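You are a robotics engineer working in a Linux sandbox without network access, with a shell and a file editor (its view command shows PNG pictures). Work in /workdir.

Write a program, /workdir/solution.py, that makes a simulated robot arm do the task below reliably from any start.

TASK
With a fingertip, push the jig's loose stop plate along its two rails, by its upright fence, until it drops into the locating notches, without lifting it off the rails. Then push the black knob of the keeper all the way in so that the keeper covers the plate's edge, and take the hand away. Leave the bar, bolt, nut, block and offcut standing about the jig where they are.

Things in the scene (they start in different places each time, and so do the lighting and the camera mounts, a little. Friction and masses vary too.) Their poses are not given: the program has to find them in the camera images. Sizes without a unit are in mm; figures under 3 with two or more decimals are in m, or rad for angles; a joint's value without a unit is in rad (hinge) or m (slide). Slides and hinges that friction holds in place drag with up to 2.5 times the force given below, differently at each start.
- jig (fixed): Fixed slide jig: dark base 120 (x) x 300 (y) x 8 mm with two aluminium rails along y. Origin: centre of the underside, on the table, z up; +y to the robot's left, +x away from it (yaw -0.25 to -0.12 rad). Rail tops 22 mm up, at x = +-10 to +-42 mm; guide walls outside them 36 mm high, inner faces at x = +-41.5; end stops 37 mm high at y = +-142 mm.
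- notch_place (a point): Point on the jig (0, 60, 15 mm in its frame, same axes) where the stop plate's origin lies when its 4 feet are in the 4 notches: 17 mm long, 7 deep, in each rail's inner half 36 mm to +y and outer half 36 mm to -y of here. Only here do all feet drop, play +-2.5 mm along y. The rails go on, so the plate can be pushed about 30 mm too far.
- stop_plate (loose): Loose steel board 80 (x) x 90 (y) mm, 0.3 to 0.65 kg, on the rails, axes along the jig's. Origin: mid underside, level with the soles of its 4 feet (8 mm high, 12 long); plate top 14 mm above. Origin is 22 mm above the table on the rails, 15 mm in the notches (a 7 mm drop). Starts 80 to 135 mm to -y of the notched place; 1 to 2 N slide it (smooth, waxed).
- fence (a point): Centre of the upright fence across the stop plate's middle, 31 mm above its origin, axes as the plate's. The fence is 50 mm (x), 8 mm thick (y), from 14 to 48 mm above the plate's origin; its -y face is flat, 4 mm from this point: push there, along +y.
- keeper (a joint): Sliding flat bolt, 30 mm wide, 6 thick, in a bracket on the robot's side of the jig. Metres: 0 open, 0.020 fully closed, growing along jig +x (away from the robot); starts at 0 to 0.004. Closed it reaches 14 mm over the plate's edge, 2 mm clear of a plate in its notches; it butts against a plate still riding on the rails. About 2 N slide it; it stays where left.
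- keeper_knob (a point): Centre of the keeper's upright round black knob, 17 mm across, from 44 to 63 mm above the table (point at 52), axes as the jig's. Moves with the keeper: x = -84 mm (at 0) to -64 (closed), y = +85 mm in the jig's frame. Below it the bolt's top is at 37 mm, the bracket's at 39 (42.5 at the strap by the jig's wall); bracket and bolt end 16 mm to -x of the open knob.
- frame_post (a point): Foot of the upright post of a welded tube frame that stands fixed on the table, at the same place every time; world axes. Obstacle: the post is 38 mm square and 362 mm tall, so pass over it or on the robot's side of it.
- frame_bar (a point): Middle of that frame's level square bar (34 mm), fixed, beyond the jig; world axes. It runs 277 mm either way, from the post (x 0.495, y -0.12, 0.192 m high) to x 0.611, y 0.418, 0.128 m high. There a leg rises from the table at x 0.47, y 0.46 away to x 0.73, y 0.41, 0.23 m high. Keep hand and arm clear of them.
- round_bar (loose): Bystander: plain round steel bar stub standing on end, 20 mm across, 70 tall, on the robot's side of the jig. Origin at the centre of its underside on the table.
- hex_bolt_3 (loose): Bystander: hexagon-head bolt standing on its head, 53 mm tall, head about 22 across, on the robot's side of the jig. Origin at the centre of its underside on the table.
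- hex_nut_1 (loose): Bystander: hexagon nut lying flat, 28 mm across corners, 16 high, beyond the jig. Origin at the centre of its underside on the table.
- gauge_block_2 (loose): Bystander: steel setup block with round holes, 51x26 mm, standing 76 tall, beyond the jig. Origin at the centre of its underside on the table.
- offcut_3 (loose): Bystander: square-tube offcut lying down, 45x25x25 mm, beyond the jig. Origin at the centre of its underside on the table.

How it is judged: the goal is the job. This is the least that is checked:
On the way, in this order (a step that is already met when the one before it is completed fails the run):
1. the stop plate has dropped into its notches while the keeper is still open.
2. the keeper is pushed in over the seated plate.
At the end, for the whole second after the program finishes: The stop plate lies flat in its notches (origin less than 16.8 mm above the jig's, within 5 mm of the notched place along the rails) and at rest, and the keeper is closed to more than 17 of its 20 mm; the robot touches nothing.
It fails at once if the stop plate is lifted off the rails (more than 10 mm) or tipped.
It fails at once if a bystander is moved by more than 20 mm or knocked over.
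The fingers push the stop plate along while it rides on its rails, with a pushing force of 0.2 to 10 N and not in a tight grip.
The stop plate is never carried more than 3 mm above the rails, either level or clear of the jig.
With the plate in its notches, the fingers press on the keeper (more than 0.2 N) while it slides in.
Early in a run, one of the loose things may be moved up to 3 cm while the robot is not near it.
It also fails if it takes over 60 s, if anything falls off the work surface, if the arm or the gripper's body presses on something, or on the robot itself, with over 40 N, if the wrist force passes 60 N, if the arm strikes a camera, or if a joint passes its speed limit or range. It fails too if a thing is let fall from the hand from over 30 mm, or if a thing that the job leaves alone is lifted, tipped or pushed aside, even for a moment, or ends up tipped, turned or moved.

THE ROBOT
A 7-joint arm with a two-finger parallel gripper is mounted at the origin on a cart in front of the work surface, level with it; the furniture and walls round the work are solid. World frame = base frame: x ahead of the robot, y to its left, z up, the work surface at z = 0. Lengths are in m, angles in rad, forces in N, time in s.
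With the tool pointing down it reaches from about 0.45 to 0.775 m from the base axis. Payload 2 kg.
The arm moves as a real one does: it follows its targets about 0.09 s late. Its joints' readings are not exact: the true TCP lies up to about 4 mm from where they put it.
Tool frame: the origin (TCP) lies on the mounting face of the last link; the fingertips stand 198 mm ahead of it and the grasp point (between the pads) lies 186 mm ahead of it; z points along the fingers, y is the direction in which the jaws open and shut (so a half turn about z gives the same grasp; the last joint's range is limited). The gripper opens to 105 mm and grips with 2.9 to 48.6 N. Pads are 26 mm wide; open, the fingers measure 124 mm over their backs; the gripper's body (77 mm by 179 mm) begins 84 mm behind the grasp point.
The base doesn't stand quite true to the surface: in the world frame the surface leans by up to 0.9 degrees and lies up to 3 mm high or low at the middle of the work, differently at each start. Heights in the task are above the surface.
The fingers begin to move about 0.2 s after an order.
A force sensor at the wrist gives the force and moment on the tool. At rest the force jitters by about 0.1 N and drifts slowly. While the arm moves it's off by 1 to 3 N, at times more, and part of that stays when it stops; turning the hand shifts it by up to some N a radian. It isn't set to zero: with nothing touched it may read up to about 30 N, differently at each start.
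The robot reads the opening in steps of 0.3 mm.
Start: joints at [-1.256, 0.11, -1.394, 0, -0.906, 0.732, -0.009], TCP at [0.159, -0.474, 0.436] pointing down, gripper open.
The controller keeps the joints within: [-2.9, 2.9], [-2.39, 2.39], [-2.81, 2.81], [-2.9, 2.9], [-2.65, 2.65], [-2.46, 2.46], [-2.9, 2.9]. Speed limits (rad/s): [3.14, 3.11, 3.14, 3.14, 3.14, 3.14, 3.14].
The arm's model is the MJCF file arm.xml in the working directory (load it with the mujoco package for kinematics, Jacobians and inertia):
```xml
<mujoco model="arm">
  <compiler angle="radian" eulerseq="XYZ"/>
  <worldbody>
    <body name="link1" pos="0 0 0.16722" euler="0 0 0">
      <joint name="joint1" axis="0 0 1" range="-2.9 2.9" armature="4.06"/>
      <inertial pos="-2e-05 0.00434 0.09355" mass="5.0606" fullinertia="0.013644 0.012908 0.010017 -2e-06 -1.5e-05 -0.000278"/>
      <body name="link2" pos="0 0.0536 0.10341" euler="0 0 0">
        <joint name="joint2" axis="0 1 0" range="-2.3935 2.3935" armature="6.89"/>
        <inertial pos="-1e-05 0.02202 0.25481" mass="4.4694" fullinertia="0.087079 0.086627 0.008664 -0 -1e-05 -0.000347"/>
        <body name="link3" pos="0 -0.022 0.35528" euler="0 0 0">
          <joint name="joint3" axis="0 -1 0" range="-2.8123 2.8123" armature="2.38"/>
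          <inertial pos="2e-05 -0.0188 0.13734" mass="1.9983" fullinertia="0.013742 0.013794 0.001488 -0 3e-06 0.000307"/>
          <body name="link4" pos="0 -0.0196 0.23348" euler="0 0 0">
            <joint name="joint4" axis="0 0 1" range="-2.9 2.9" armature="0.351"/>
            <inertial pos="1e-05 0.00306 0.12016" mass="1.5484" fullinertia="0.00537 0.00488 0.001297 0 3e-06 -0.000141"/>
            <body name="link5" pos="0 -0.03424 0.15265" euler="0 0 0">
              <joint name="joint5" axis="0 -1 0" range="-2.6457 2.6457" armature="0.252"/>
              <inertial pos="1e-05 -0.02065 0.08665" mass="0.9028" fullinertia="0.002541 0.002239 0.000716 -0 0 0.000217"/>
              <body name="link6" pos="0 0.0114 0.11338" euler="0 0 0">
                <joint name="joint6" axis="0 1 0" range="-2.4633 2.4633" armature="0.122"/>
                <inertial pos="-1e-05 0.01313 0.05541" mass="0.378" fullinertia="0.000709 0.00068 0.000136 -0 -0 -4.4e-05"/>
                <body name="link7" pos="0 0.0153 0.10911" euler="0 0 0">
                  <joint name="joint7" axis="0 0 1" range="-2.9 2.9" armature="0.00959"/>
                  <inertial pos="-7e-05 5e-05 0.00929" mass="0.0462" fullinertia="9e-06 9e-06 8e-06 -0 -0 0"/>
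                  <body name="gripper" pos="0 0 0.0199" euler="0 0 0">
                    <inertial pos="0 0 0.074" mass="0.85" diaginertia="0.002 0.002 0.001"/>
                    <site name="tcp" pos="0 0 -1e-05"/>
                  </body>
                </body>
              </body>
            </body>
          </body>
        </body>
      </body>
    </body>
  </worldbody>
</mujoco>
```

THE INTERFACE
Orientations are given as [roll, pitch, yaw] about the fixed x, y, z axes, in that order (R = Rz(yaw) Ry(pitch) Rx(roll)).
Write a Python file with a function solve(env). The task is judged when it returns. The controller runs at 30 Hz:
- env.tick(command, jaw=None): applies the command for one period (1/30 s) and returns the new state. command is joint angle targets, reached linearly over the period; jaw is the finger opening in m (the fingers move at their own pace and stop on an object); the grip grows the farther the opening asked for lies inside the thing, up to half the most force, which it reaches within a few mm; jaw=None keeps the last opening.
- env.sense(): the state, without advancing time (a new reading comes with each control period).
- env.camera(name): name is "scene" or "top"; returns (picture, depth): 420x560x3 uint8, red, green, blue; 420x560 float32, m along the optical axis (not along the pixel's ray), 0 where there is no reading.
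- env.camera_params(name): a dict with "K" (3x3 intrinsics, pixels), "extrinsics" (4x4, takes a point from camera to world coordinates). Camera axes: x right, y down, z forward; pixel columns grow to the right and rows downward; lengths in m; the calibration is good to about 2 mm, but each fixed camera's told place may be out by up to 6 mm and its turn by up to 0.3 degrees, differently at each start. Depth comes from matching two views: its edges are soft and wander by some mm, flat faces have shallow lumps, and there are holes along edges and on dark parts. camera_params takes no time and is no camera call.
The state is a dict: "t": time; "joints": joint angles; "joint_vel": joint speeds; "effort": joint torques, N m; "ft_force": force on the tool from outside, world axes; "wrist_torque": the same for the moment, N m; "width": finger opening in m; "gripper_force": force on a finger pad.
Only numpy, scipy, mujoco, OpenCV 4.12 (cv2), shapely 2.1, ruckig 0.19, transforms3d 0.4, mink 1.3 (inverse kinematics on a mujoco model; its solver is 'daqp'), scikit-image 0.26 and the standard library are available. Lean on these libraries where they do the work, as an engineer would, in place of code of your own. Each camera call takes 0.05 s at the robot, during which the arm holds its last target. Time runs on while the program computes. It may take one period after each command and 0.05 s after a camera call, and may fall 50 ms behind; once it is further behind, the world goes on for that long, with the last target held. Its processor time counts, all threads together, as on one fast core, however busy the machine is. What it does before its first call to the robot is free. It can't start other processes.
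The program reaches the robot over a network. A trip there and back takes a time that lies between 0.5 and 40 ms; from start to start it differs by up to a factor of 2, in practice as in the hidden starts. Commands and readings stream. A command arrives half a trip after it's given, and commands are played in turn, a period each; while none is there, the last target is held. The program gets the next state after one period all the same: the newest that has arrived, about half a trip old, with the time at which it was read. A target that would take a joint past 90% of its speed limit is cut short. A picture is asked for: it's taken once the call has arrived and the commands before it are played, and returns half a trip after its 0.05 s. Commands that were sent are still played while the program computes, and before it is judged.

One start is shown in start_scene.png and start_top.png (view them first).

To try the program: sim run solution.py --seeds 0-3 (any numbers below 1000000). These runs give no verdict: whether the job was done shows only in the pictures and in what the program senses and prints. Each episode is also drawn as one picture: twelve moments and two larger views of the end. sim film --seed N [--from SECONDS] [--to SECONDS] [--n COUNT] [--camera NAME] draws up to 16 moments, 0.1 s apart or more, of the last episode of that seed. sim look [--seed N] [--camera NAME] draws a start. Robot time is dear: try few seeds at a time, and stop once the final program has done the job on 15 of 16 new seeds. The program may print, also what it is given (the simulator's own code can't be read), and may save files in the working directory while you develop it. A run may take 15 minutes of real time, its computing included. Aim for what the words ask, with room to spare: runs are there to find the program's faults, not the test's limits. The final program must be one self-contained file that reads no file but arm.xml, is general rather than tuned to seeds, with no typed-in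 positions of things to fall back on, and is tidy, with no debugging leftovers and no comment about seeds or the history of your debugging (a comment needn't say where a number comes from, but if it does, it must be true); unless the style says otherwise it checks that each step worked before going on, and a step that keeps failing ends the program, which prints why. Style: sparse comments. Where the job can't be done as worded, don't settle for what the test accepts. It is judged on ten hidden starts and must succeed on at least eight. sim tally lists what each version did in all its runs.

View /workdir/start_scene.png

View /workdir/start_top.png

```bash
cd /workdir; ls -la; sim --help; cat arm.xml | head -5; nproc
```

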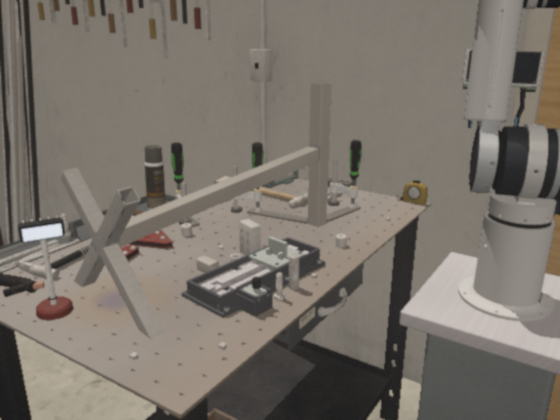

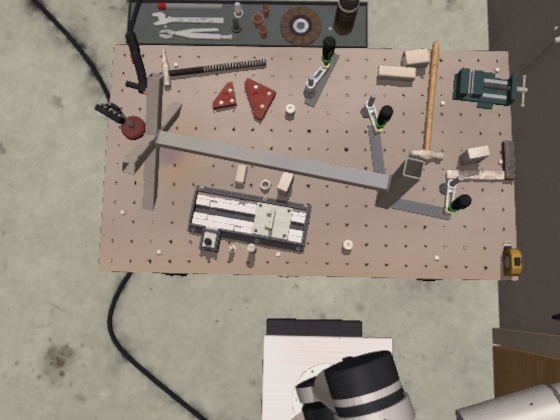

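```text
total 616
drwxr-xr-x  3 agent agent   4096 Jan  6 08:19 .
drwxr-xr-x 23 root  root    4096 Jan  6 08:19 ..
-rw-r--r--  1 agent agent   2398 Jan  1  1970 arm.xml
drwxr-xr-x  2 agent agent   4096 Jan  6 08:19 pics
-rw-r--r--  1 agent agent 272097 Jan  1  1970 start_scene.png
-rw-r--r--  1 agent agent 337702 Jan  1  1970 start_top.png
usage: sim [-h] {run,look,film,tally} ...

positional arguments:
  {run,look,film,tally}

options:
  -h, --help            show this help message and exit
<mujoco model="arm">
  <compiler angle="radian" eulerseq="XYZ"/>
  <worldbody>
    <body name="link1" pos="0 0 0.16722" euler="0 0 0">
      <joint name="joint1" axis="0 0 1" range="-2.9 2.9" armature="4.06"/>
4
```

```bash
cd /workdir; sim run --help; sim look --help; sim film --help; mkdir -p dev; cat > dev/grab.py <<'E'
import numpy as np, time, os
def solve(env):
    s=env.sense(); print(s)
    out={}
    for n in ("scene","top"):
        p=env.camera_params(n); out[n+"_K"]=p["K"]; out[n+"_E"]=p["extrinsics"]
        ims=[env.camera(n) for i in range(4)]
        out[n+"_rgb"]=np.array([i[0] for i in ims]); out[n+"_d"]=np.array([i[1] for i in ims])
        print(n,p)
    np.savez_compressed("/workdir/dev/g_%d.npz"%(time.time_ns()),**out)
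E
sim run dev/grab.py --seeds 0-3; ls dev pics
```

```text
usage: sim run [-h] [--seeds SEEDS] [--film] program

positional arguments:
  program

options:
  -h, --help     show this help message and exit
  --seeds SEEDS
  --film
usage: sim look [-h] [--seed SEED] [--camera CAMERA]

options:
  -h, --help       show this help message and exit
  --seed SEED
  --camera CAMERA
usage: sim film [-h] [--seed SEED] [--from START] [--to STOP] [--n N]
                [--camera CAMERA]

options:
  -h, --help       show this help message and exit
  --seed SEED
  --from START
  --to STOP
  --n N
  --camera CAMERA
seed 0: ran (2.49 s, 0.62 s of it while the program computed)
  peaks (forces smoothed over 0.04 s; joint_speed as a share of its limit): {'wrist_N': 0.01, 'joint_speed': 0.0}
  printed:
    {'t': 0.0, 'joints': array([-1.25589847e+00,  1.10654239e-01, -1.39455683e+00,  7.61361647e-05,
           -9.06108018e-01,  7.31704309e-01, -8.89805294e-03]), 'joint_vel': array([-1.66471876e-03, -6.72669272e-04, -1.79512241e-03,  5.71856745e-05,
            8.83722630e-04,  2.23356508e-03,  3.90241848e-04]), 'effort': array([-9.71173965e-02, -2.08799023e+01,  1.76424466e+01, -5.47863589e-01,
            1.50306578e+00, -2.56329885e-02,  1.99066830e-02]), 'ft_force': array([  3.80923528,   7.12195669, -11.9165576 ]), 'wrist_torque': array([ 0.24412196, -0.24764155, -0.07342779]), 'gripper_force': 0.0, 'width': 0.10506000000000001}
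    scene {'K': array([[526.0386407 ,   0.        , 278.27559951],
           [  0.        , 526.0386407 , 212.79865642],
           [  0.        ,   0.        ,   1.        ]]), 'extrinsics': array([[-0.85046687, -0.15981597,  0.5011636 , -0.11776948],
           [-0.52526603,  0.30929329, -0.79273783,  0.96816052],
           [-0.02831437, -0.93744147, -0.3469896 ,  0.4965148 ],
           [ 0.        ,  0.        ,  0.        ,  1.        ]])}
    top {'K': array([[571.3130358 ,   0.        , 280.84387443],
           [  0.        , 571.3130358 , 210.75253875],
           [  0.        ,   0.        ,   1.        ]]), 'extrinsics': array([[ 0.00261668, -0.98772269,  0.15619555,  0.26333045],
           [-0.99997768, -0.00162435,  0.00648044,  0.11663472],
           [-0.00614716, -0.15620902, -0.98770489,  1.41776086],
           [ 0.        ,  0.        ,  0.        ,  1.        ]])}
seed 1: ran (2.45 s, 0.62 s of it while the program computed)
  peaks (forces smoothed over 0.04 s; joint_speed as a share of its limit): {'wrist_N': 0.03, 'joint_speed': 0.0}
  printed:
    {'t': 0.0, 'joints': array([-1.25590801e+00,  1.10656385e-01, -1.39455814e+00,  6.76743471e-05,
           -9.06105233e-01,  7.31705218e-01, -8.90037156e-03]), 'joint_vel': array([-0.00155932, -0.00014562,  0.00240715,  0.00147118, -0.00015599,
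            0.00142727,  0.00031346]), 'effort': array([ 2.33251654e-01, -3.03913345e+01,  1.76397960e+01, -4.70113310e-01,
            1.50512186e+00, -9.97179061e-03,  1.93621204e-02]), 'ft_force': array([ 1.00548984, -6.93173399, -3.07668128]), 'wrist_torque': array([-0.08039163, -0.02160473, -0.00852282]), 'gripper_force': 0.0, 'width': 0.10506000000000001}
    scene {'K': array([[526.0386407 ,   0.        , 278.27559951],
           [  0.        , 526.0386407 , 212.79865642],
           [  0.        ,   0.        ,   1.        ]]), 'extrinsics': array([[-0.83069874, -0.20057383,  0.51933587, -0.09561385],
           [-0.55668672,  0.28873141, -0.77893136,  0.99106394],
           [ 0.00628467, -0.93616468, -0.35150561,  0.49523655],
           [ 0.        ,  0.        ,  0.        ,  1.        ]])}
    top {'K': array([[571.3130358 ,   0.        , 280.84387443],
           [  0.        , 571.3130358 , 210.75253875],
           [  0.        ,   0.        ,   1.        ]]), 'extrinsics': array([[-0.01909458, -0.99261423,  0.11980141,  0.28027014],
           [-0.99980405,  0.01833098, -0.00747274,  0.11893981],
           [ 0.00522147, -0.11992063, -0.99276975,  1.41263085],
           [ 0.        ,  0.        ,  0.        ,  1.        ]])}
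seed 2: ran (2.48 s, 0.63 s of it while the program computed)
  peaks (forces smoothed over 0.04 s; joint_speed as a share of its limit): {'wrist_N': 0.03, 'joint_speed': 0.0}
  printed:
    {'t': 0.0, 'joints': array([-1.25589287e+00,  1.10649893e-01, -1.39455796e+00,  7.78168531e-05,
           -9.06109786e-01,  7.31709662e-01, -8.89967729e-03]), 'joint_vel': array([ 0.00091636,  0.0007038 ,  0.00100777, -0.00106496,  0.0016022 ,
            0.00108931, -0.00016284]), 'effort': array([-1.74093012e-01, -3.01609685e+01,  1.76227281e+01, -5.60405237e-01,
            1.51270883e+00, -2.61751163e-02, -3.40822321e-03]), 'ft_force': array([ -0.28658932,  -2.5245373 , -10.26430153]), 'wrist_torque': array([-0.01299459,  0.15939805, -0.04132234]), 'gripper_force': 0.0, 'width': 0.10506000000000001}
    scene {'K': array([[526.0386407 ,   0.        , 278.27559951],
           [  0.        , 526.0386407 , 212.79865642],
           [  0.        ,   0.        ,   1.        ]]), 'extrinsics': array([[-0.83664168, -0.19112854,  0.51332307, -0.12387808],
           [-0.54772479,  0.30101241, -0.78063377,  0.96678924],
           [-0.00531522, -0.93427052, -0.35652537,  0.50191203],
           [ 0.        ,  0.        ,  0.        ,  1.        ]])}
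    top {'K': array([[571.3130358 ,   0.        , 280.84387443],
           [  0.        , 571.3130358 , 210.75253875],
           [  0.        ,   0.        ,   1.        ]]), 'extrinsics': array([[-0.02910803, -0.9874984 ,  0.15491813,  0.24521306],
           [-0.99941904,  0.03150057,  0.01301104,  0.09528255],
           [-0.01772839, -0.15444941, -0.98784163,  1.43808856],
           [ 0.        ,  0.        ,  0.        ,  1.        ]])}
seed 3: ran (2.52 s, 0.63 s of it while the program computed)
  peaks (forces smoothed over 0.04 s; joint_speed as a share of its limit): {'wrist_N': 0.02, 'joint_speed': 0.0}
  printed:
    {'t': 0.0, 'joints': array([-1.25588857e+00,  1.10659689e-01, -1.39455890e+00,  8.24273248e-05,
           -9.06101146e-01,  7.31703143e-01, -8.89937751e-03]), 'joint_vel': array([ 1.60035277e-04,  9.53922208e-04, -2.40294866e-04, -1.03089866e-03,
           -2.10769329e-04, -9.22042305e-04, -3.03870242e-05]), 'effort': array([-3.24595024e-01, -3.05481928e+01,  1.76101879e+01, -6.15631914e-01,
            1.47791219e+00,  4.65924850e-03,  2.42089679e-02]), 'ft_force': array([3.40482538, 0.08702837, 0.51469388]), 'wrist_torque': array([ 0.00105039, -0.04901179, -0.03711337]), 'gripper_force': 0.0, 'width': 0.10506000000000001}
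    scene {'K': array([[526.0386407 ,   0.        , 278.27559951],
           [  0.        , 526.0386407 , 212.79865642],
           [  0.        ,   0.        ,   1.        ]]), 'extrinsics': array([[-0.83064314, -0.19250001,  0.52247078, -0.12038075],
           [-0.55676067,  0.27529006, -0.78373014,  0.98151327],
           [ 0.00703705, -0.94189125, -0.33584424,  0.4922049 ],
           [ 0.        ,  0.        ,  0.        ,  1.        ]])}
    top {'K': array([[571.3130358 ,   0.        , 280.84387443],
           [  0.        , 571.3130358 , 210.75253875],
           [  0.        ,   0.        ,   1.        ]]), 'extrinsics': array([[-0.01229867, -0.98797687,  0.15411179,  0.24294356],
           [-0.99988466,  0.01352469,  0.00690946,  0.10364728],
           [-0.0089107 , -0.15400904, -0.98802926,  1.42880946],
           [ 0.        ,  0.        ,  0.        ,  1.        ]])}
4 run
dev:
g_1799223623129223392.npz
g_1799223623249749195.npz
g_1799223623255651395.npz
g_1799223623281551383.npz
grab.py

pics:
```

```bash
cd /workdir; cat > dev/v.py <<'E'
import numpy as np, cv2, glob
fs=sorted(glob.glob('dev/g_*.npz'))
rows=[]
for f in fs:
    g=np.load(f); row=[]
    for n in ('top','scene'):
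        K,E=g[n+'_K'],g[n+'_E']; d=g[n+'_d'][0]; im=g[n+'_rgb'].mean(0).astype(np.uint8)
        v,u=np.mgrid[:420,:560]
        P=np.stack([(u-K[0,2])/K[0,0]*d,(v-K[1,2])/K[1,1]*d,d],-1)@E[:3,:3].T+E[:3,3]
        h=cv2.applyColorMap(np.clip((P[...,2]+.01)/.09*255,0,255).astype(np.uint8),cv2.COLORMAP_TURBO); h[d==0]=0
        sl=(slice(155,285),slice(165,335)) if n=='top' else (slice(205,335),slice(170,340))
        row+= [cv2.resize(im[sl][...,::-1],None,fx=3,fy=3,interpolation=cv2.INTER_CUBIC),cv2.resize(h[sl],None,fx=3,fy=3,interpolation=0)]
        dd=g[n+'_d'][:,sl[0],sl[1]]; ok=(dd>0).all(0); print(n,E[:3,3],np.median(dd.std(0)[ok]),ok.mean(),g[n+'_rgb'].std(0).mean())
    rows.append(np.hstack(row))
cv2.imwrite('dev/a.png',np.vstack(rows))
E
python3 dev/v.py
```

View /workdir/dev/a.png

```text
top [0.28027014 0.11893981 1.41263085] 0.0029524495 0.8564705882352941 0.9624367125298476
scene [-0.09561385  0.99106394  0.49523655] 0.0026684848 0.8697737556561086 0.5655698662144097
top [0.24521306 0.09528255 1.43808856] 0.003008104 0.8447058823529412 0.9326578149740573
scene [-0.12387808  0.96678924  0.50191203] 0.002778245 0.8728054298642534 0.5824379480855252
top [0.24294356 0.10364728 1.42880946] 0.0030325952 0.8292760180995475 0.949288696118438
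scene [-0.12038075  0.98151327  0.4922049 ] 0.002580074 0.8698642533936651 0.5836230845826592
top [0.26333045 0.11663472 1.41776086] 0.0029190648 0.8907239819004525 0.9227754838490388
scene [-0.11776948  0.96816052  0.4965148 ] 0.0026683544 0.8672398190045248 0.5357227950901972
```

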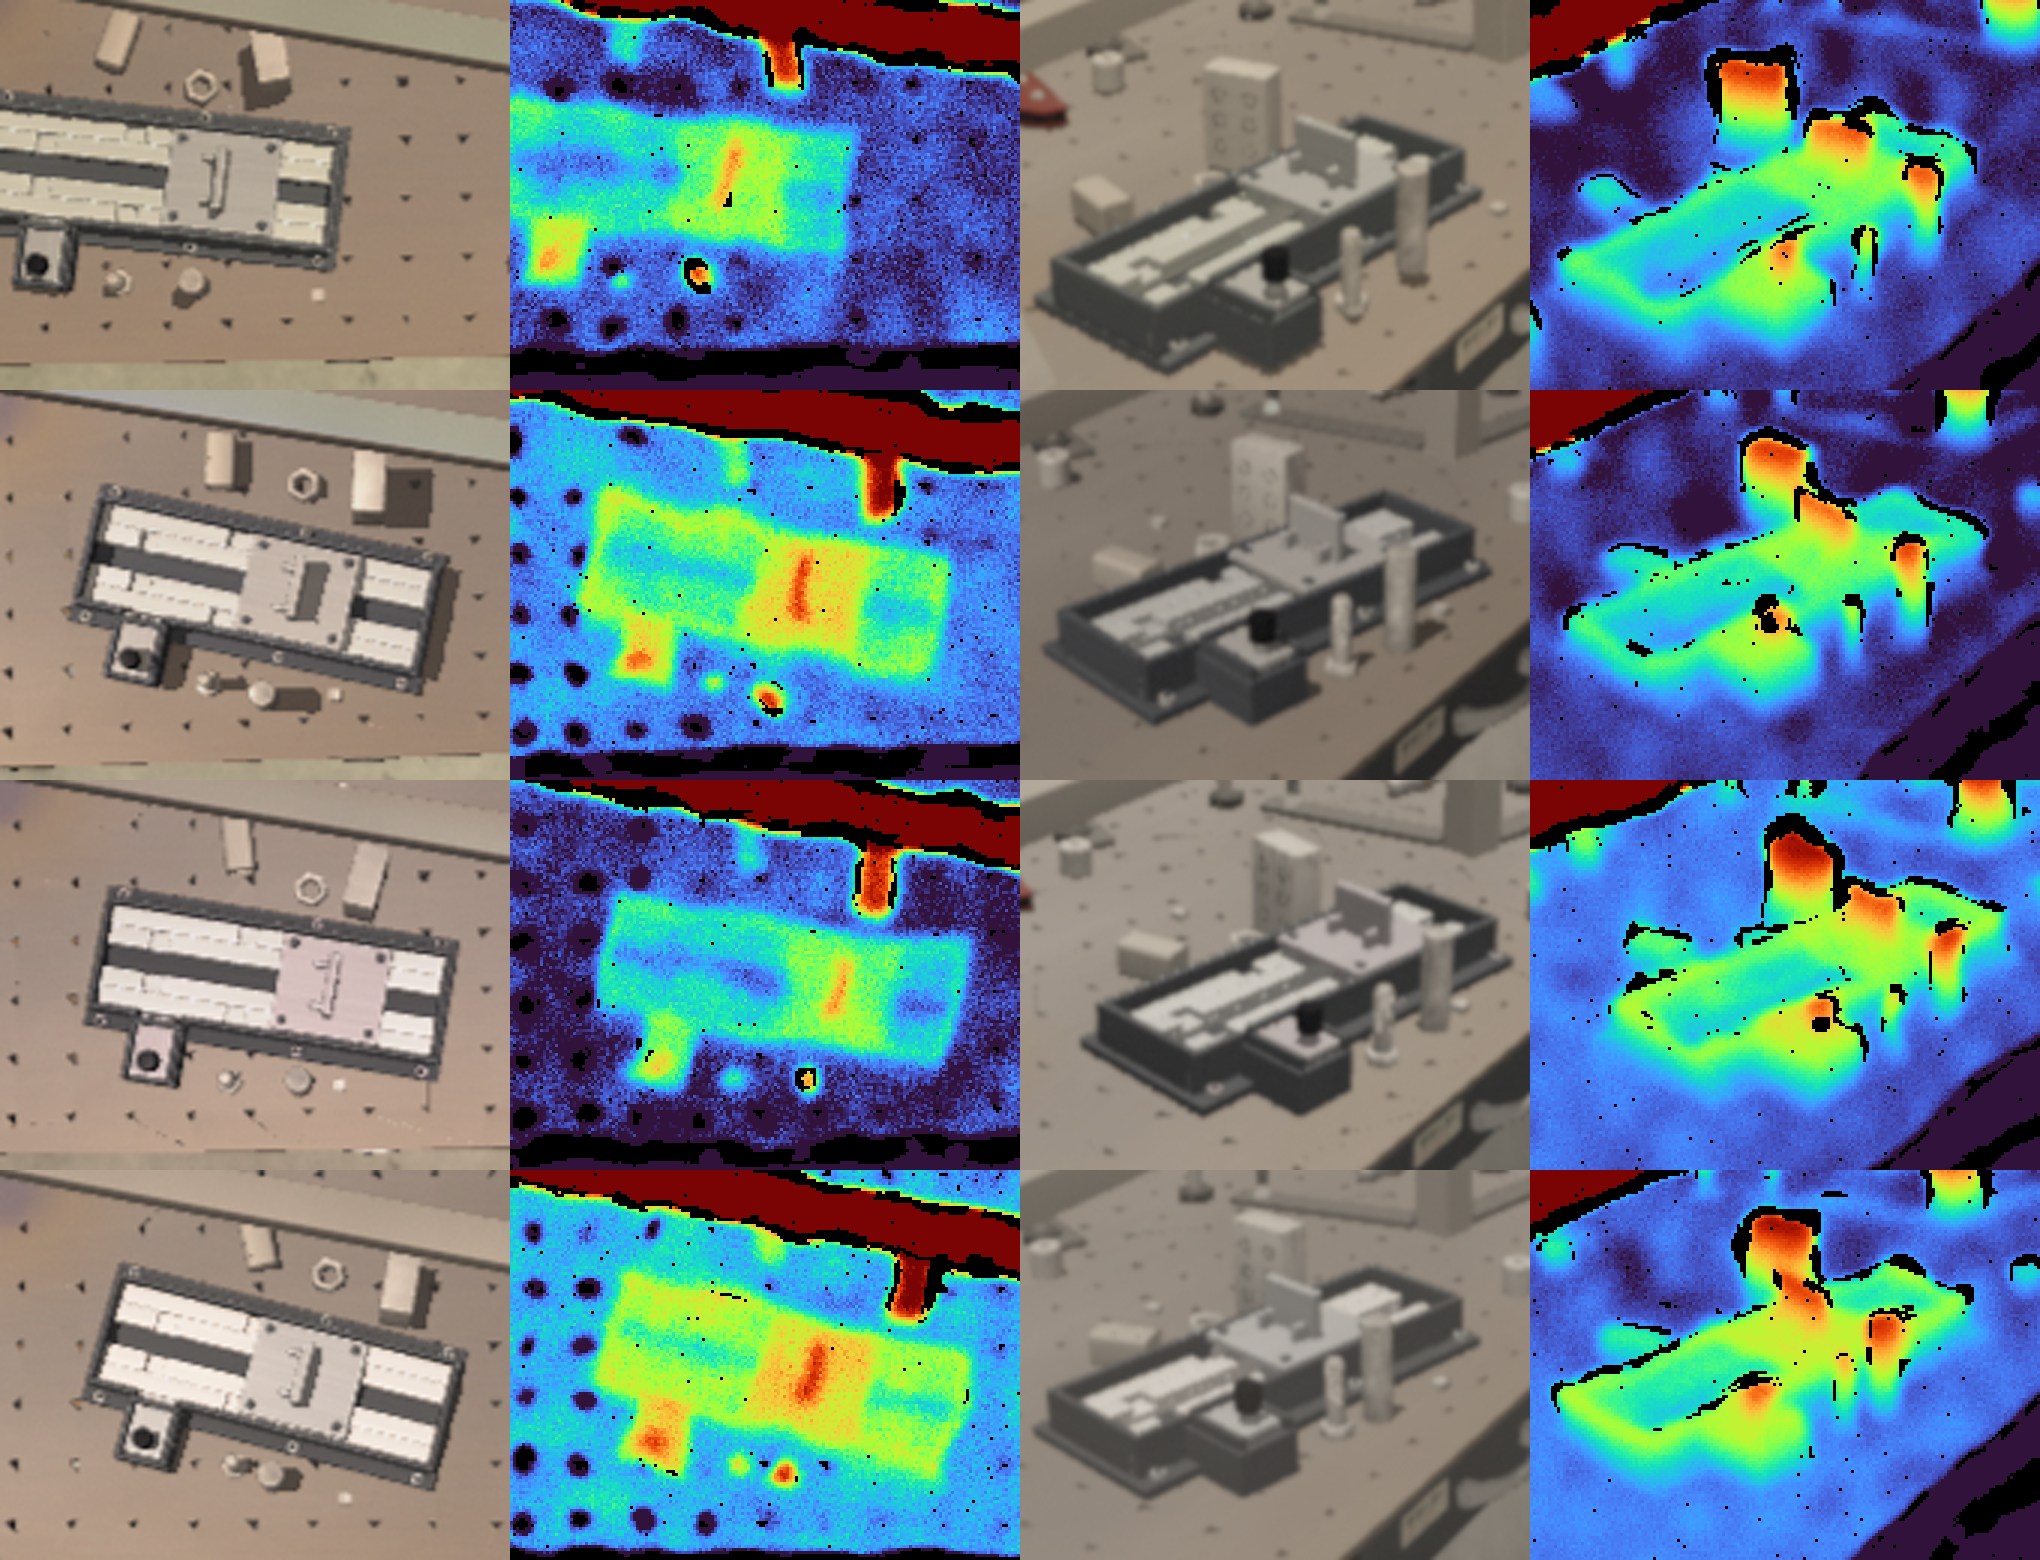

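```bash
cd /workdir; cat > dev/r.py <<'E'
import numpy as np, cv2, glob
from scipy.optimize import minimize
from scipy.ndimage import map_coordinates, gaussian_filter
def proj(K,E,P):
    c=(P-E[:3,3])@E[:3,:3]; return c[...,:2]/c[...,2:]*K[0,0]+K[:2,2]
def W(p,x,y,z):
    c,s=np.cos(p[2]),np.sin(p[2]); return np.stack([p[0]+c*x-s*y,p[1]+s*x+c*y,z+0*x],-1)
rows=[]
for f in sorted(glob.glob('dev/g_*.npz')):
    g=np.load(f);K,E=g['top_K'],g['top_E'];im=g['top_rgb'].mean(0);gr=gaussian_filter(im.mean(2),.7)
    X,Y=np.meshgrid(np.arange(-.058,.0581,.002),np.arange(-.15,.1501,.002),indexing='ij')
    T=((abs(X)>.01)&(abs(X)<.0415)&(abs(Y)<.141))*1.;T-=T.mean()
    def c(p):
        uv=proj(K,E,W(p,X,Y,.022));v=map_coordinates(gr,[uv[...,1],uv[...,0]],order=1);v=v-v.mean();return -(v*T).sum()/np.linalg.norm(v)/np.linalg.norm(T)
    b=min(([x,y,-.18] for x in np.arange(.36,.5,.01) for y in np.arange(.1,.3,.02)),key=c)
    r=minimize(c,b,method='Nelder-Mead');print(r.x,r.fun)
    X2,Y2=np.meshgrid(np.arange(.08,-.12,-.0004),np.arange(.17,-.17,-.0004),indexing='ij')
    uv=proj(K,E,W(r.x,X2,Y2,.022)).astype(np.float32)
    rows.append(cv2.remap(im.astype(np.uint8),uv[...,0],uv[...,1],cv2.INTER_CUBIC)[...,::-1])
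cv2.imwrite('dev/a.png',np.vstack([np.hstack(rows[:2]),np.hstack(rows[2:])]))
E
python3 dev/r.py
cat > dev/ik.py <<'E'
import numpy as np, mujoco
from scipy.optimize import least_squares
from scipy.spatial.transform import Rotation as R
m=mujoco.MjModel.from_xml_path('arm.xml');d=mujoco.MjData(m)
q0=np.array([-1.256,0.11,-1.394,0,-0.906,0.732,-0.009])
def fk(q):
    d.qpos[:]=q;mujoco.mj_kinematics(m,d);return d.site_xpos[0].copy(),d.site_xmat[0].reshape(3,3).copy()
print(fk(q0), d.xpos)
for p in [(.41,.1,.045),(.43,.26,.045),(.33,.3,.045),(.33,.3,.12),(.38,.08,.045),(.38,.08,.15),(.3,-.1,.25)]:
  for yaw in (np.pi-.18,-.18):
    Rt=R.from_euler('xyz',[np.pi,0,yaw]).as_matrix()
    def f(q):
        a,b=fk(q);return np.r_[a+b[:,2]*.198-p,R.from_matrix(b@Rt.T).as_rotvec(),.002*(q-q0)[1:6]]
    r=least_squares(f,np.r_[.3,q0[1:]],bounds=(m.jnt_range[:,0],m.jnt_range[:,1]));fk(r.x);print(p,round(yaw,2),r.x.round(2),np.abs(r.fun[:6]).max().round(4),d.xpos[[3,5,6]].round(2).tolist())
E
python3 dev/ik.py; sim look --seed 0 --camera scene; ls pics
```

View /workdir/dev/a.png

```text
[ 0.44411701  0.2618606  -0.12666489] -0.8191316349204402
[ 0.44688146  0.18861645 -0.24073946] -0.8087320045102154
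[ 0.43702552  0.17786912 -0.17315524] -0.8497646710070896
[ 0.45564094  0.18548682 -0.25130168] -0.8385383243566656
(array([ 0.15904064, -0.4740132 ,  0.43616828]), array([[-3.18167867e-01,  9.48034383e-01, -1.26123738e-04],
       [ 9.48034304e-01,  3.18167892e-01,  3.87329177e-04],
       [ 4.07329902e-04,  3.66606810e-06, -9.99999917e-01]])) [[ 0.          0.          0.        ]
 [ 0.          0.          0.16722   ]
 [ 0.05096607  0.01659578  0.27063   ]
 [ 0.04212308 -0.02730137  0.62376272]
 [ 0.09561576 -0.25488156  0.63934673]
 [ 0.11021685 -0.41030806  0.64953561]
 [ 0.14450876 -0.47880039  0.56516827]
 [ 0.15904315 -0.4740209   0.45605828]
 [ 0.15904064 -0.47401319  0.43615828]]
(0.41, 0.1, 0.045) 2.96 [ 0.23  0.06 -1.9   0.   -0.78  0.39  0.41] 0.0 [[0.01, 0.04, 0.63], [0.37, 0.06, 0.48], [0.41, 0.09, 0.37]]
(0.41, 0.1, 0.045) -0.18 [ 0.23  0.06 -1.9   0.   -0.78  0.39 -2.73] 0.0 [[0.01, 0.04, 0.63], [0.37, 0.06, 0.48], [0.41, 0.09, 0.37]]
(0.43, 0.26, 0.045) 2.96 [ 0.53  0.26 -1.68  0.   -0.74  0.46  0.71] 0.0 [[0.06, 0.07, 0.61], [0.4, 0.21, 0.47], [0.44, 0.25, 0.37]]
(0.43, 0.26, 0.045) -0.18 [ 0.53  0.26 -1.68  0.   -0.74  0.46 -2.43] 0.0 [[0.06, 0.07, 0.61], [0.4, 0.21, 0.47], [0.44, 0.25, 0.37]]
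(0.33, 0.3, 0.045) 2.96 [ 0.73  0.12 -1.84  0.   -0.77  0.41  0.91] 0.0 [[0.01, 0.05, 0.62], [0.31, 0.25, 0.48], [0.34, 0.29, 0.37]]
(0.33, 0.3, 0.045) -0.18 [ 0.73  0.12 -1.84  0.   -0.77  0.41 -2.23] 0.0 [[0.01, 0.05, 0.62], [0.31, 0.25, 0.48], [0.34, 0.29, 0.37]]
(0.33, 0.3, 0.12) 2.96 [ 0.73  0.04 -1.74  0.   -0.85  0.51  0.91] 0.0 [[-0.01, 0.03, 0.63], [0.31, 0.24, 0.55], [0.34, 0.29, 0.45]]
(0.33, 0.3, 0.12) -0.18 [ 0.73  0.04 -1.74  0.   -0.85  0.51 -2.23] 0.0 [[-0.01, 0.03, 0.63], [0.31, 0.24, 0.55], [0.34, 0.29, 0.45]]
(0.38, 0.08, 0.045) 2.96 [ 0.2  -0.03 -1.99  0.   -0.81  0.37  0.38] 0.0 [[-0.02, 0.03, 0.63], [0.34, 0.05, 0.48], [0.38, 0.06, 0.37]]
(0.38, 0.08, 0.045) -0.18 [ 0.2  -0.03 -1.99  0.   -0.81  0.37 -2.77] 0.0 [[-0.02, 0.03, 0.63], [0.34, 0.05, 0.48], [0.38, 0.06, 0.37]]
(0.38, 0.08, 0.15) 2.96 [ 0.2  -0.15 -1.84 -0.   -0.93  0.52  0.38] 0.0 [[-0.06, 0.02, 0.62], [0.33, 0.04, 0.58], [0.38, 0.06, 0.48]]
(0.38, 0.08, 0.15) -0.18 [ 0.2  -0.15 -1.84 -0.   -0.93  0.52 -2.77] 0.0 [[-0.06, 0.02, 0.62], [0.33, 0.04, 0.58], [0.38, 0.06, 0.48]]
(0.3, -0.1, 0.25) 2.96 [-0.34 -0.38 -1.78 -0.   -1.09  0.65 -0.16] 0.0 [[-0.11, 0.07, 0.6], [0.23, -0.1, 0.67], [0.29, -0.11, 0.58]]
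(0.3, -0.1, 0.25) -0.18 [ 2.58 -1.64 -1.64 -1.   -2.07  1.08 -1.39] 0.0 [[0.28, -0.22, 0.24], [0.33, -0.2, 0.63], [0.32, -0.1, 0.58]]
picture: /workdir/pics/look_1.png
look_1.png
```

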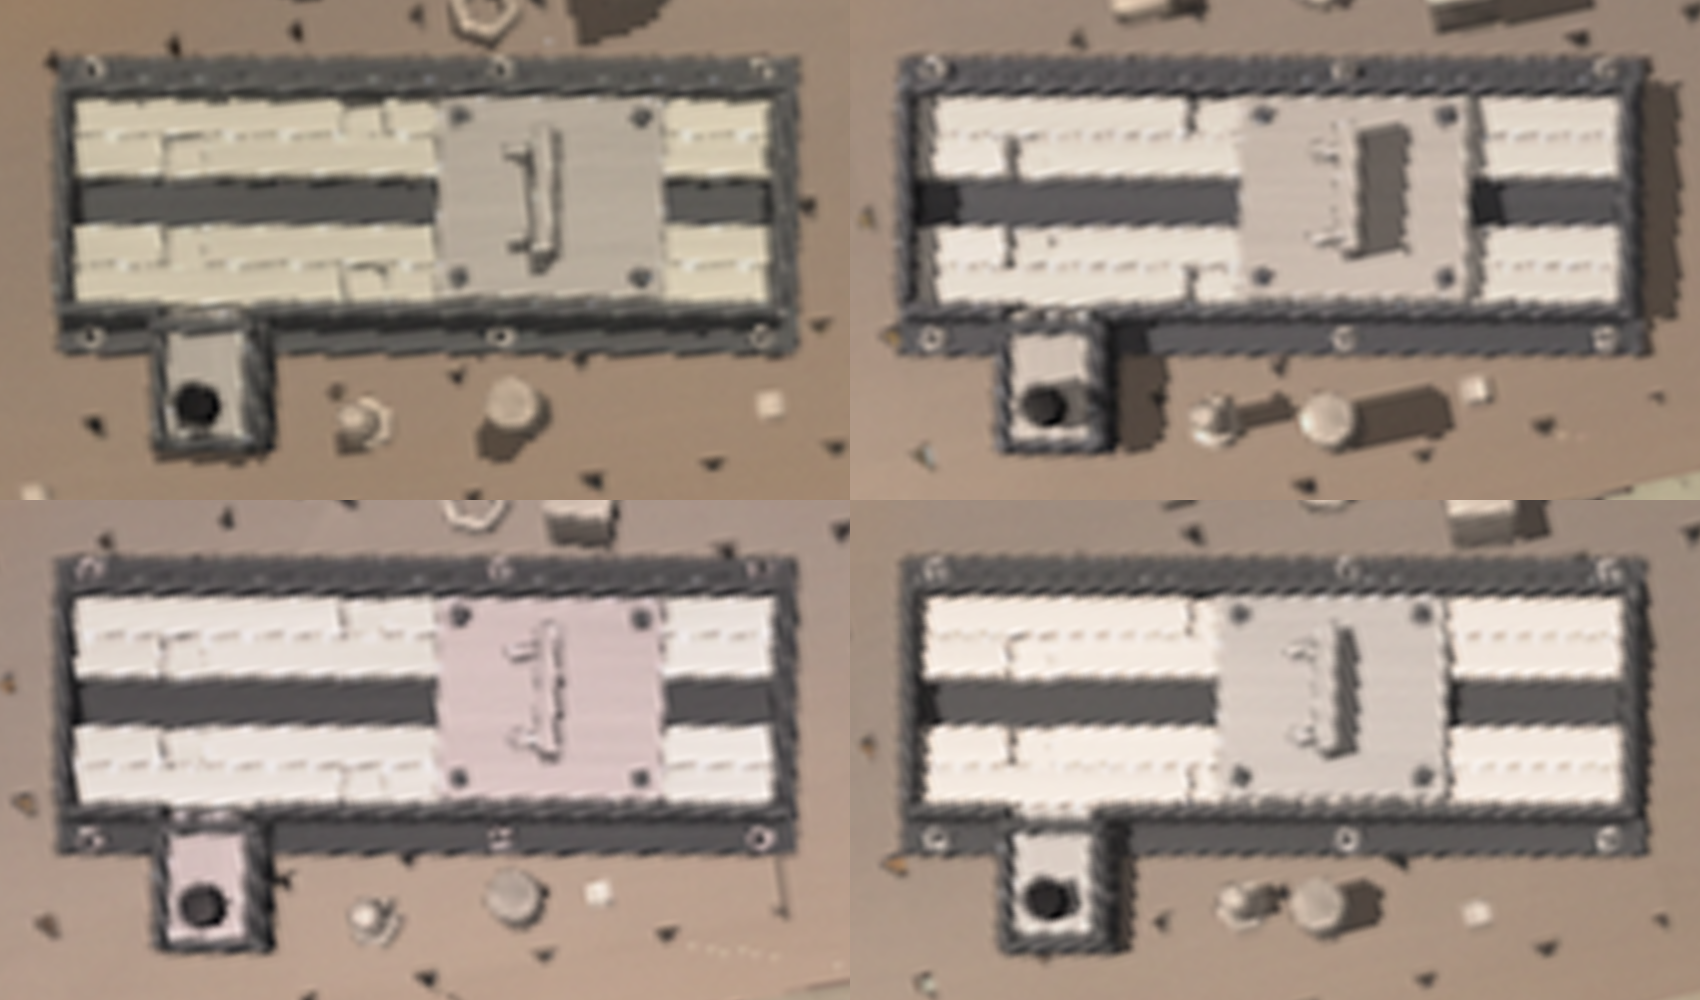

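```bash
cd /workdir; cat > solution.py <<'E'
"""Push the stop plate into its notches, then slide the keeper over it.

The top camera measures plate and knob relative to the jig. Its offset from the arm is taken
out by touching the rails (height) and by a first push that stops short (along the rails).
"""
from dataclasses import dataclass

import cv2
import mink
import mujoco
import numpy as np
from ruckig import InputParameter, Ruckig, Trajectory
from scipy.ndimage import gaussian_filter, map_coordinates
from scipy.optimize import minimize
from scipy.spatial.transform import Rotation

DT = 1 / 30
MM = 1e-3

# Jig frame, m.
RAIL_TOP = 22 * MM
PLATE_TOP = 36 * MM
NOTCH_Y = 60 * MM
NOTCH_PLAY = 2.5 * MM
NOTCH_DEPTH = 7 * MM
FENCE_HALF = 4 * MM
KNOB_OPEN_X = -84 * MM
KNOB_Y = 85 * MM
KNOB_TOP = 63 * MM
KNOB_RADIUS = 8.5 * MM
KEEPER_TRAVEL = 20 * MM
BASE_SCREWS = np.array([(x, y, 10) for x in (-54, 54) for y in (-134, 0, 134)]) * MM
PLATE_SCREWS = np.array([(x, y, 0) for x in (-32, 32) for y in (-36, 36)]) * MM

# Hand and motion.
TIP_AHEAD = 198 * MM
FINGER_HALF = 9.5 * MM
LOOKOUT = np.array([0.31, -0.11, 0.20])  # out of the camera's way, on the near side of the post
HOVER = 105 * MM
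FENCE_PUSH_Z = 44 * MM
KNOB_PUSH_Z = 47 * MM
DOUBT = 18 * MM  # allowance for the camera-to-arm offset until it is measured
TRIES = 3
LAST_START = 48.0  # s; no push is begun later than this


class Failure(Exception):
    pass


def grid(xs, ys, z):
    x, y = np.meshgrid(xs, ys, indexing="ij")
    return np.stack([x, y, np.full_like(x, z)], axis=-1)


def span(low, high, step):
    return np.arange(low, high + step / 2, step) * MM


def correlation(a, b):
    a, b = a - a.mean(), b - b.mean()
    return float((a * b).sum() / (np.linalg.norm(a) * np.linalg.norm(b) + 1e-9))


@dataclass
class Jig:
    origin: np.ndarray
    yaw: float

    @property
    def axes(self):
        c, s = np.cos(self.yaw), np.sin(self.yaw)
        return np.array([[c, -s, 0], [s, c, 0], [0, 0, 1]])

    def to_world(self, points):
        return np.asarray(points) @ self.axes.T + self.origin

    def to_local(self, points):
        return (np.asarray(points) - self.origin) @ self.axes


class View:
    """A few top-camera frames, averaged and sampled at world points."""

    def __init__(self, env, frames=3):
        params = env.camera_params("top")
        self.K, self.pose = params["K"], params["extrinsics"]
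        pictures, depths = zip(*(env.camera("top") for _ in range(frames)))
        grey = [cv2.cvtColor(p, cv2.COLOR_RGB2GRAY) for p in pictures]
        self.grey = gaussian_filter(np.mean(grey, axis=0, dtype=np.float32), 0.6)
        self.depth = np.sum(depths, axis=0) / np.maximum(np.count_nonzero(depths, axis=0), 1)

    def sample(self, image, points, order=1):
        local = (points - self.pose[:3, 3]) @ self.pose[:3, :3]
        pixel = local @ self.K.T / local[..., 2:]
        return map_coordinates(image, [pixel[..., 1], pixel[..., 0]], order=order, mode="nearest")

    def brightness(self, points):
        return self.sample(self.grey, points)

    def height_above(self, points):
        """Median height of the seen surface over the given points."""
        depth = self.sample(self.depth, points, order=0)
        expected = (points - self.pose[:3, 3]) @ self.pose[:3, 2]
        if np.mean(depth > 0) < 0.3:
            raise Failure("too few depth readings on the jig")
        return float(np.median((expected - depth)[depth > 0]))


def find_jig(view):
    """Match the pattern of bright rails and dark surround, then centre on the base's screws."""
    def pattern(points):
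        x, y = np.abs(points[..., 0]), np.abs(points[..., 1])
        return ((x > 10 * MM) & (x < 41.5 * MM) & (y < 142 * MM)).astype(np.float32)

    table = grid(span(250, 700, 3), span(-200, 600, 3), RAIL_TOP)
    coarse = grid(span(-57, 57, 3), span(-150, 150, 3), RAIL_TOP)
    candidates = []
    for yaw in np.arange(-0.28, -0.08, 0.03):
        turned = Jig(np.zeros(3), yaw).to_world(table - [0.1, -0.05, 0])
        scores = cv2.matchTemplate(view.brightness(turned), pattern(coarse), cv2.TM_CCOEFF_NORMED)
        row, column = np.unravel_index(scores.argmax(), scores.shape)
        centre = turned[row + coarse.shape[0] // 2, column + coarse.shape[1] // 2]
        candidates.append((scores.max(), centre[0], centre[1], yaw))
    guess = np.array(max(candidates)[1:])

    fine = grid(span(-56.25, 56.25, 1.5), span(-149, 149, 2), RAIL_TOP)
    template = pattern(fine)

    def mismatch(pose):
        jig = Jig(np.array([pose[0], pose[1], 0]), pose[2])
        return -correlation(view.brightness(jig.to_world(fine)), template)

    simplex = guess + np.vstack([np.zeros(3), np.diag([2 * MM, 2 * MM, 0.015])])
    fit = minimize(mismatch, guess, method="Nelder-Mead",
                   options={"initial_simplex": simplex, "xatol": 1e-4, "fatol": 1e-4})
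    if -fit.fun < 0.6:
        raise Failure(f"jig not found (match {-fit.fun:.2f})")
    jig = Jig(np.array([fit.x[0], fit.x[1], 0]), fit.x[2])
    jig.origin = jig.to_world([0, screw_shift(view, jig, BASE_SCREWS, +1), 0])
    return jig


def screw_shift(view, jig, screws, sign):
    """Shift along the rails that best fits bright (+1) or dark (-1) screw heads."""
    patch = grid(span(-2, 2, 1), span(-7, 7, 0.5), 0.0)
    head = sign * np.exp(-0.5 * (patch[..., 1] / (3 * MM)) ** 2)
    shifts = span(-5, 5, 0.2)
    points = screws[:, None, None] + patch
    scores = [sum(correlation(seen, head) for seen in view.brightness(jig.to_world(points + [0, s, 0])))
              for s in shifts]
    return shifts[np.argmax(scores)]


def find_plate(view, jig):
    """Return the plate's place along the rails, from where it hides the dark gap between them."""
    ys = span(-138, 138, 0.5)
    strip = view.brightness(jig.to_world(grid(span(-5, 5, 1), ys, PLATE_TOP))).mean(axis=0)
    places = span(-96, 96, 0.5)
    scores = [correlation(strip, (np.abs(ys - y) < 45 * MM) * 1.0) for y in places]
    if max(scores) < 0.6:
        raise Failure(f"stop plate not found (match {max(scores):.2f})")
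    y = places[np.argmax(scores)]
    return y, y + screw_shift(view, jig, PLATE_SCREWS + [0, y, PLATE_TOP], -1)


def find_keeper(view, jig):
    """Return how far the keeper is closed, from its black knob."""
    patch = grid(span(-12, 12, 1), span(-12, 12, 1), 0.0)
    surround = (np.linalg.norm(patch, axis=-1) > KNOB_RADIUS) * 1.0
    travels = span(-5, 25, 0.25)
    scores = [correlation(np.log1p(view.brightness(jig.to_world(patch + [KNOB_OPEN_X + s, KNOB_Y, KNOB_TOP]))),
                          surround) for s in travels]
    if max(scores) < 0.4:
        raise Failure(f"keeper knob not found (match {max(scores):.2f})")
    return travels[np.argmax(scores)], max(scores)
E
cat > dev/p.py <<'E'
import sys,glob,time; sys.path.insert(0,'.')
from solution import *
class Env:
    def __init__(s,g): s.g=dict(g); s.i=0
    def camera_params(s,n): return {'K':s.g[n+'_K'],'extrinsics':s.g[n+'_E']}
    def camera(s,n): s.i+=1; return s.g[n+'_rgb'][s.i%4],s.g[n+'_d'][s.i%4]
rows=[]
for f in sorted(glob.glob('dev/g_*.npz')):
    e=Env(np.load(f));t=time.time();v=View(e);j=find_jig(v);t1=time.time();p=find_plate(v,j);k=find_keeper(v,j)
    print(j,np.array(p)*1e3,k,t1-t,time.time()-t1)
    print(' base',[round(screw_shift(v,j,s[None],1)*1e3,1) for s in BASE_SCREWS],' plate',[round(screw_shift(v,j,s[None]+[0,p[1],PLATE_TOP],-1)*1e3,1) for s in PLATE_SCREWS])
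    print(' h',[round(v.height_above(j.to_world(grid(span(-30,30,2),span(a,b,2),z)))*1e3,1) for a,b,z in [(p[1]*1e3-38,p[1]*1e3-20,.036),(p[1]*1e3+22,p[1]*1e3+38,.036),(40,80,.022)]])
E
python3 dev/p.py
```

```text
Jig(origin=array([0.44353014, 0.26079832, 0.        ]), yaw=np.float64(-0.12626982139229842)) [-50.5 -50.1] (np.float64(0.00025), 0.8767975114480245) 0.13295197486877441 0.03827190399169922
 base [np.float64(0.4), np.float64(-1.6), np.float64(0.8), np.float64(-0.8), np.float64(-0.6), np.float64(0.0)]  plate [np.float64(0.4), np.float64(0.2), np.float64(-0.2), np.float64(-0.2)]
 h [-1.1, -5.8, -6.3]
Jig(origin=array([0.44716677, 0.19169622, 0.        ]), yaw=np.float64(-0.24039434774565863)) [-35.  -36.2] (np.float64(-0.0005), 0.5713806409003062) 0.12867093086242676 0.03731131553649902
 base [np.float64(-0.4), np.float64(-1.4), np.float64(3.2), np.float64(0.2), np.float64(-1.8), np.float64(2.0)]  plate [np.float64(0.2), np.float64(0.6), np.float64(-0.6), np.float64(0.0)]
 h [9.3, 4.9, 4.3]
Jig(origin=array([0.43682233, 0.17931627, 0.        ]), yaw=np.float64(-0.17256397911118676)) [-52. -52.] (np.float64(-0.00075), 0.5942514215595058) 0.1459336280822754 0.037595510482788086
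 base [np.float64(-4.4), np.float64(-5.0), np.float64(-0.6), np.float64(2.2), np.float64(2.0), np.float64(-1.2)]  plate [np.float64(0.2), np.float64(0.0), np.float64(0.0), np.float64(-0.4)]
 h [-4.7, -7.5, -6.9]
Jig(origin=array([0.45607317, 0.18903265, 0.        ]), yaw=np.float64(-0.2508953109957916)) [-26.5 -27.1] (np.float64(0.0022500000000000003), 0.5331704366633078) 0.11920857429504395 0.03534364700317383
 base [np.float64(-1.8), np.float64(-5.0), np.float64(1.2), np.float64(-2.2), np.float64(1.4), np.float64(1.2)]  plate [np.float64(-0.2), np.float64(-0.4), np.float64(0.2), np.float64(0.2)]
 h [7.7, 9.2, 9.3]
```

```bash
cd /workdir; sed -i 's/for y in (-134, 0, 134)/for y in (-134, -30, 134)/; s/span(-7, 7, 0.5), 0.0/span(-9, 9, 0.5), 0.0/; s/(3 \* MM)) \*\* 2/(3.5 * MM)) ** 2/' solution.py
cat >> dev/p.py <<'E'
    def edge(x0,x1,y,z,sg):
        ys=span(y-6,y+6,.1);pr=v.brightness(j.to_world(grid(span(x0,x1,1),ys,z))).mean(0);return round(ys[np.argmax(sg*np.gradient(gaussian_filter(pr,8,mode='nearest')))]*1e3,1)
    print(' rail ends',edge(14,38,138,.022,-1),edge(-38,-14,138,.022,-1),edge(14,38,-138,.037,1),edge(-38,-14,-138,.037,1),'outer',edge(-40,40,147,.037,1),edge(-45,45,-150,.008,-1),'bolt',edge(-70,-56,100,.037,-1),edge(-70,-56,70,.037,1),'knob',edge(-86,-80,93.5,.063,1),edge(-86,-80,76.5,.05,-1))
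    rows.append(v.brightness(j.to_world(grid(span(-110,70,.25)[::-1],span(-165,165,.25)[::-1],.010))))
cv2.imwrite('dev/a.png',np.clip(np.mean(rows,0)*1.3,0,255).astype(np.uint8))
E
python3 dev/p.py | sed 's/np.float64//g'
```

View /workdir/dev/a.png

```text
Jig(origin=array([0.44355532, 0.26099672, 0.        ]), yaw=(-0.12626982139229842)) [-50.5 -50.3] ((0.00025), 0.8752804508562851) 0.13549089431762695 0.041170597076416016
 base [(0.0), (-0.4), (1.6), (-0.8), (0.2), (0.2)]  plate [(0.4), (0.2), (-0.2), (-0.2)]
 h [-1.1, -5.8, -6.6]
 rail ends 140.6 140.9 -135.8 -135.7 outer 146.2 -148.4 bolt 101.2 71.5 knob 92.8 78.4
Traceback (most recent call last):
  File "/workdir/dev/p.py", line 9, in <module>
    e=Env(np.load(f));t=time.time();v=View(e);j=find_jig(v);t1=time.time();p=find_plate(v,j);k=find_keeper(v,j)
                                                                                               ~~~~~~~~~~~^^^^^
  File "/workdir/solution.py", line 175, in find_keeper
    raise Failure(f"keeper knob not found (match {max(scores):.2f})")
solution.Failure: keeper knob not found (match 0.40)
```

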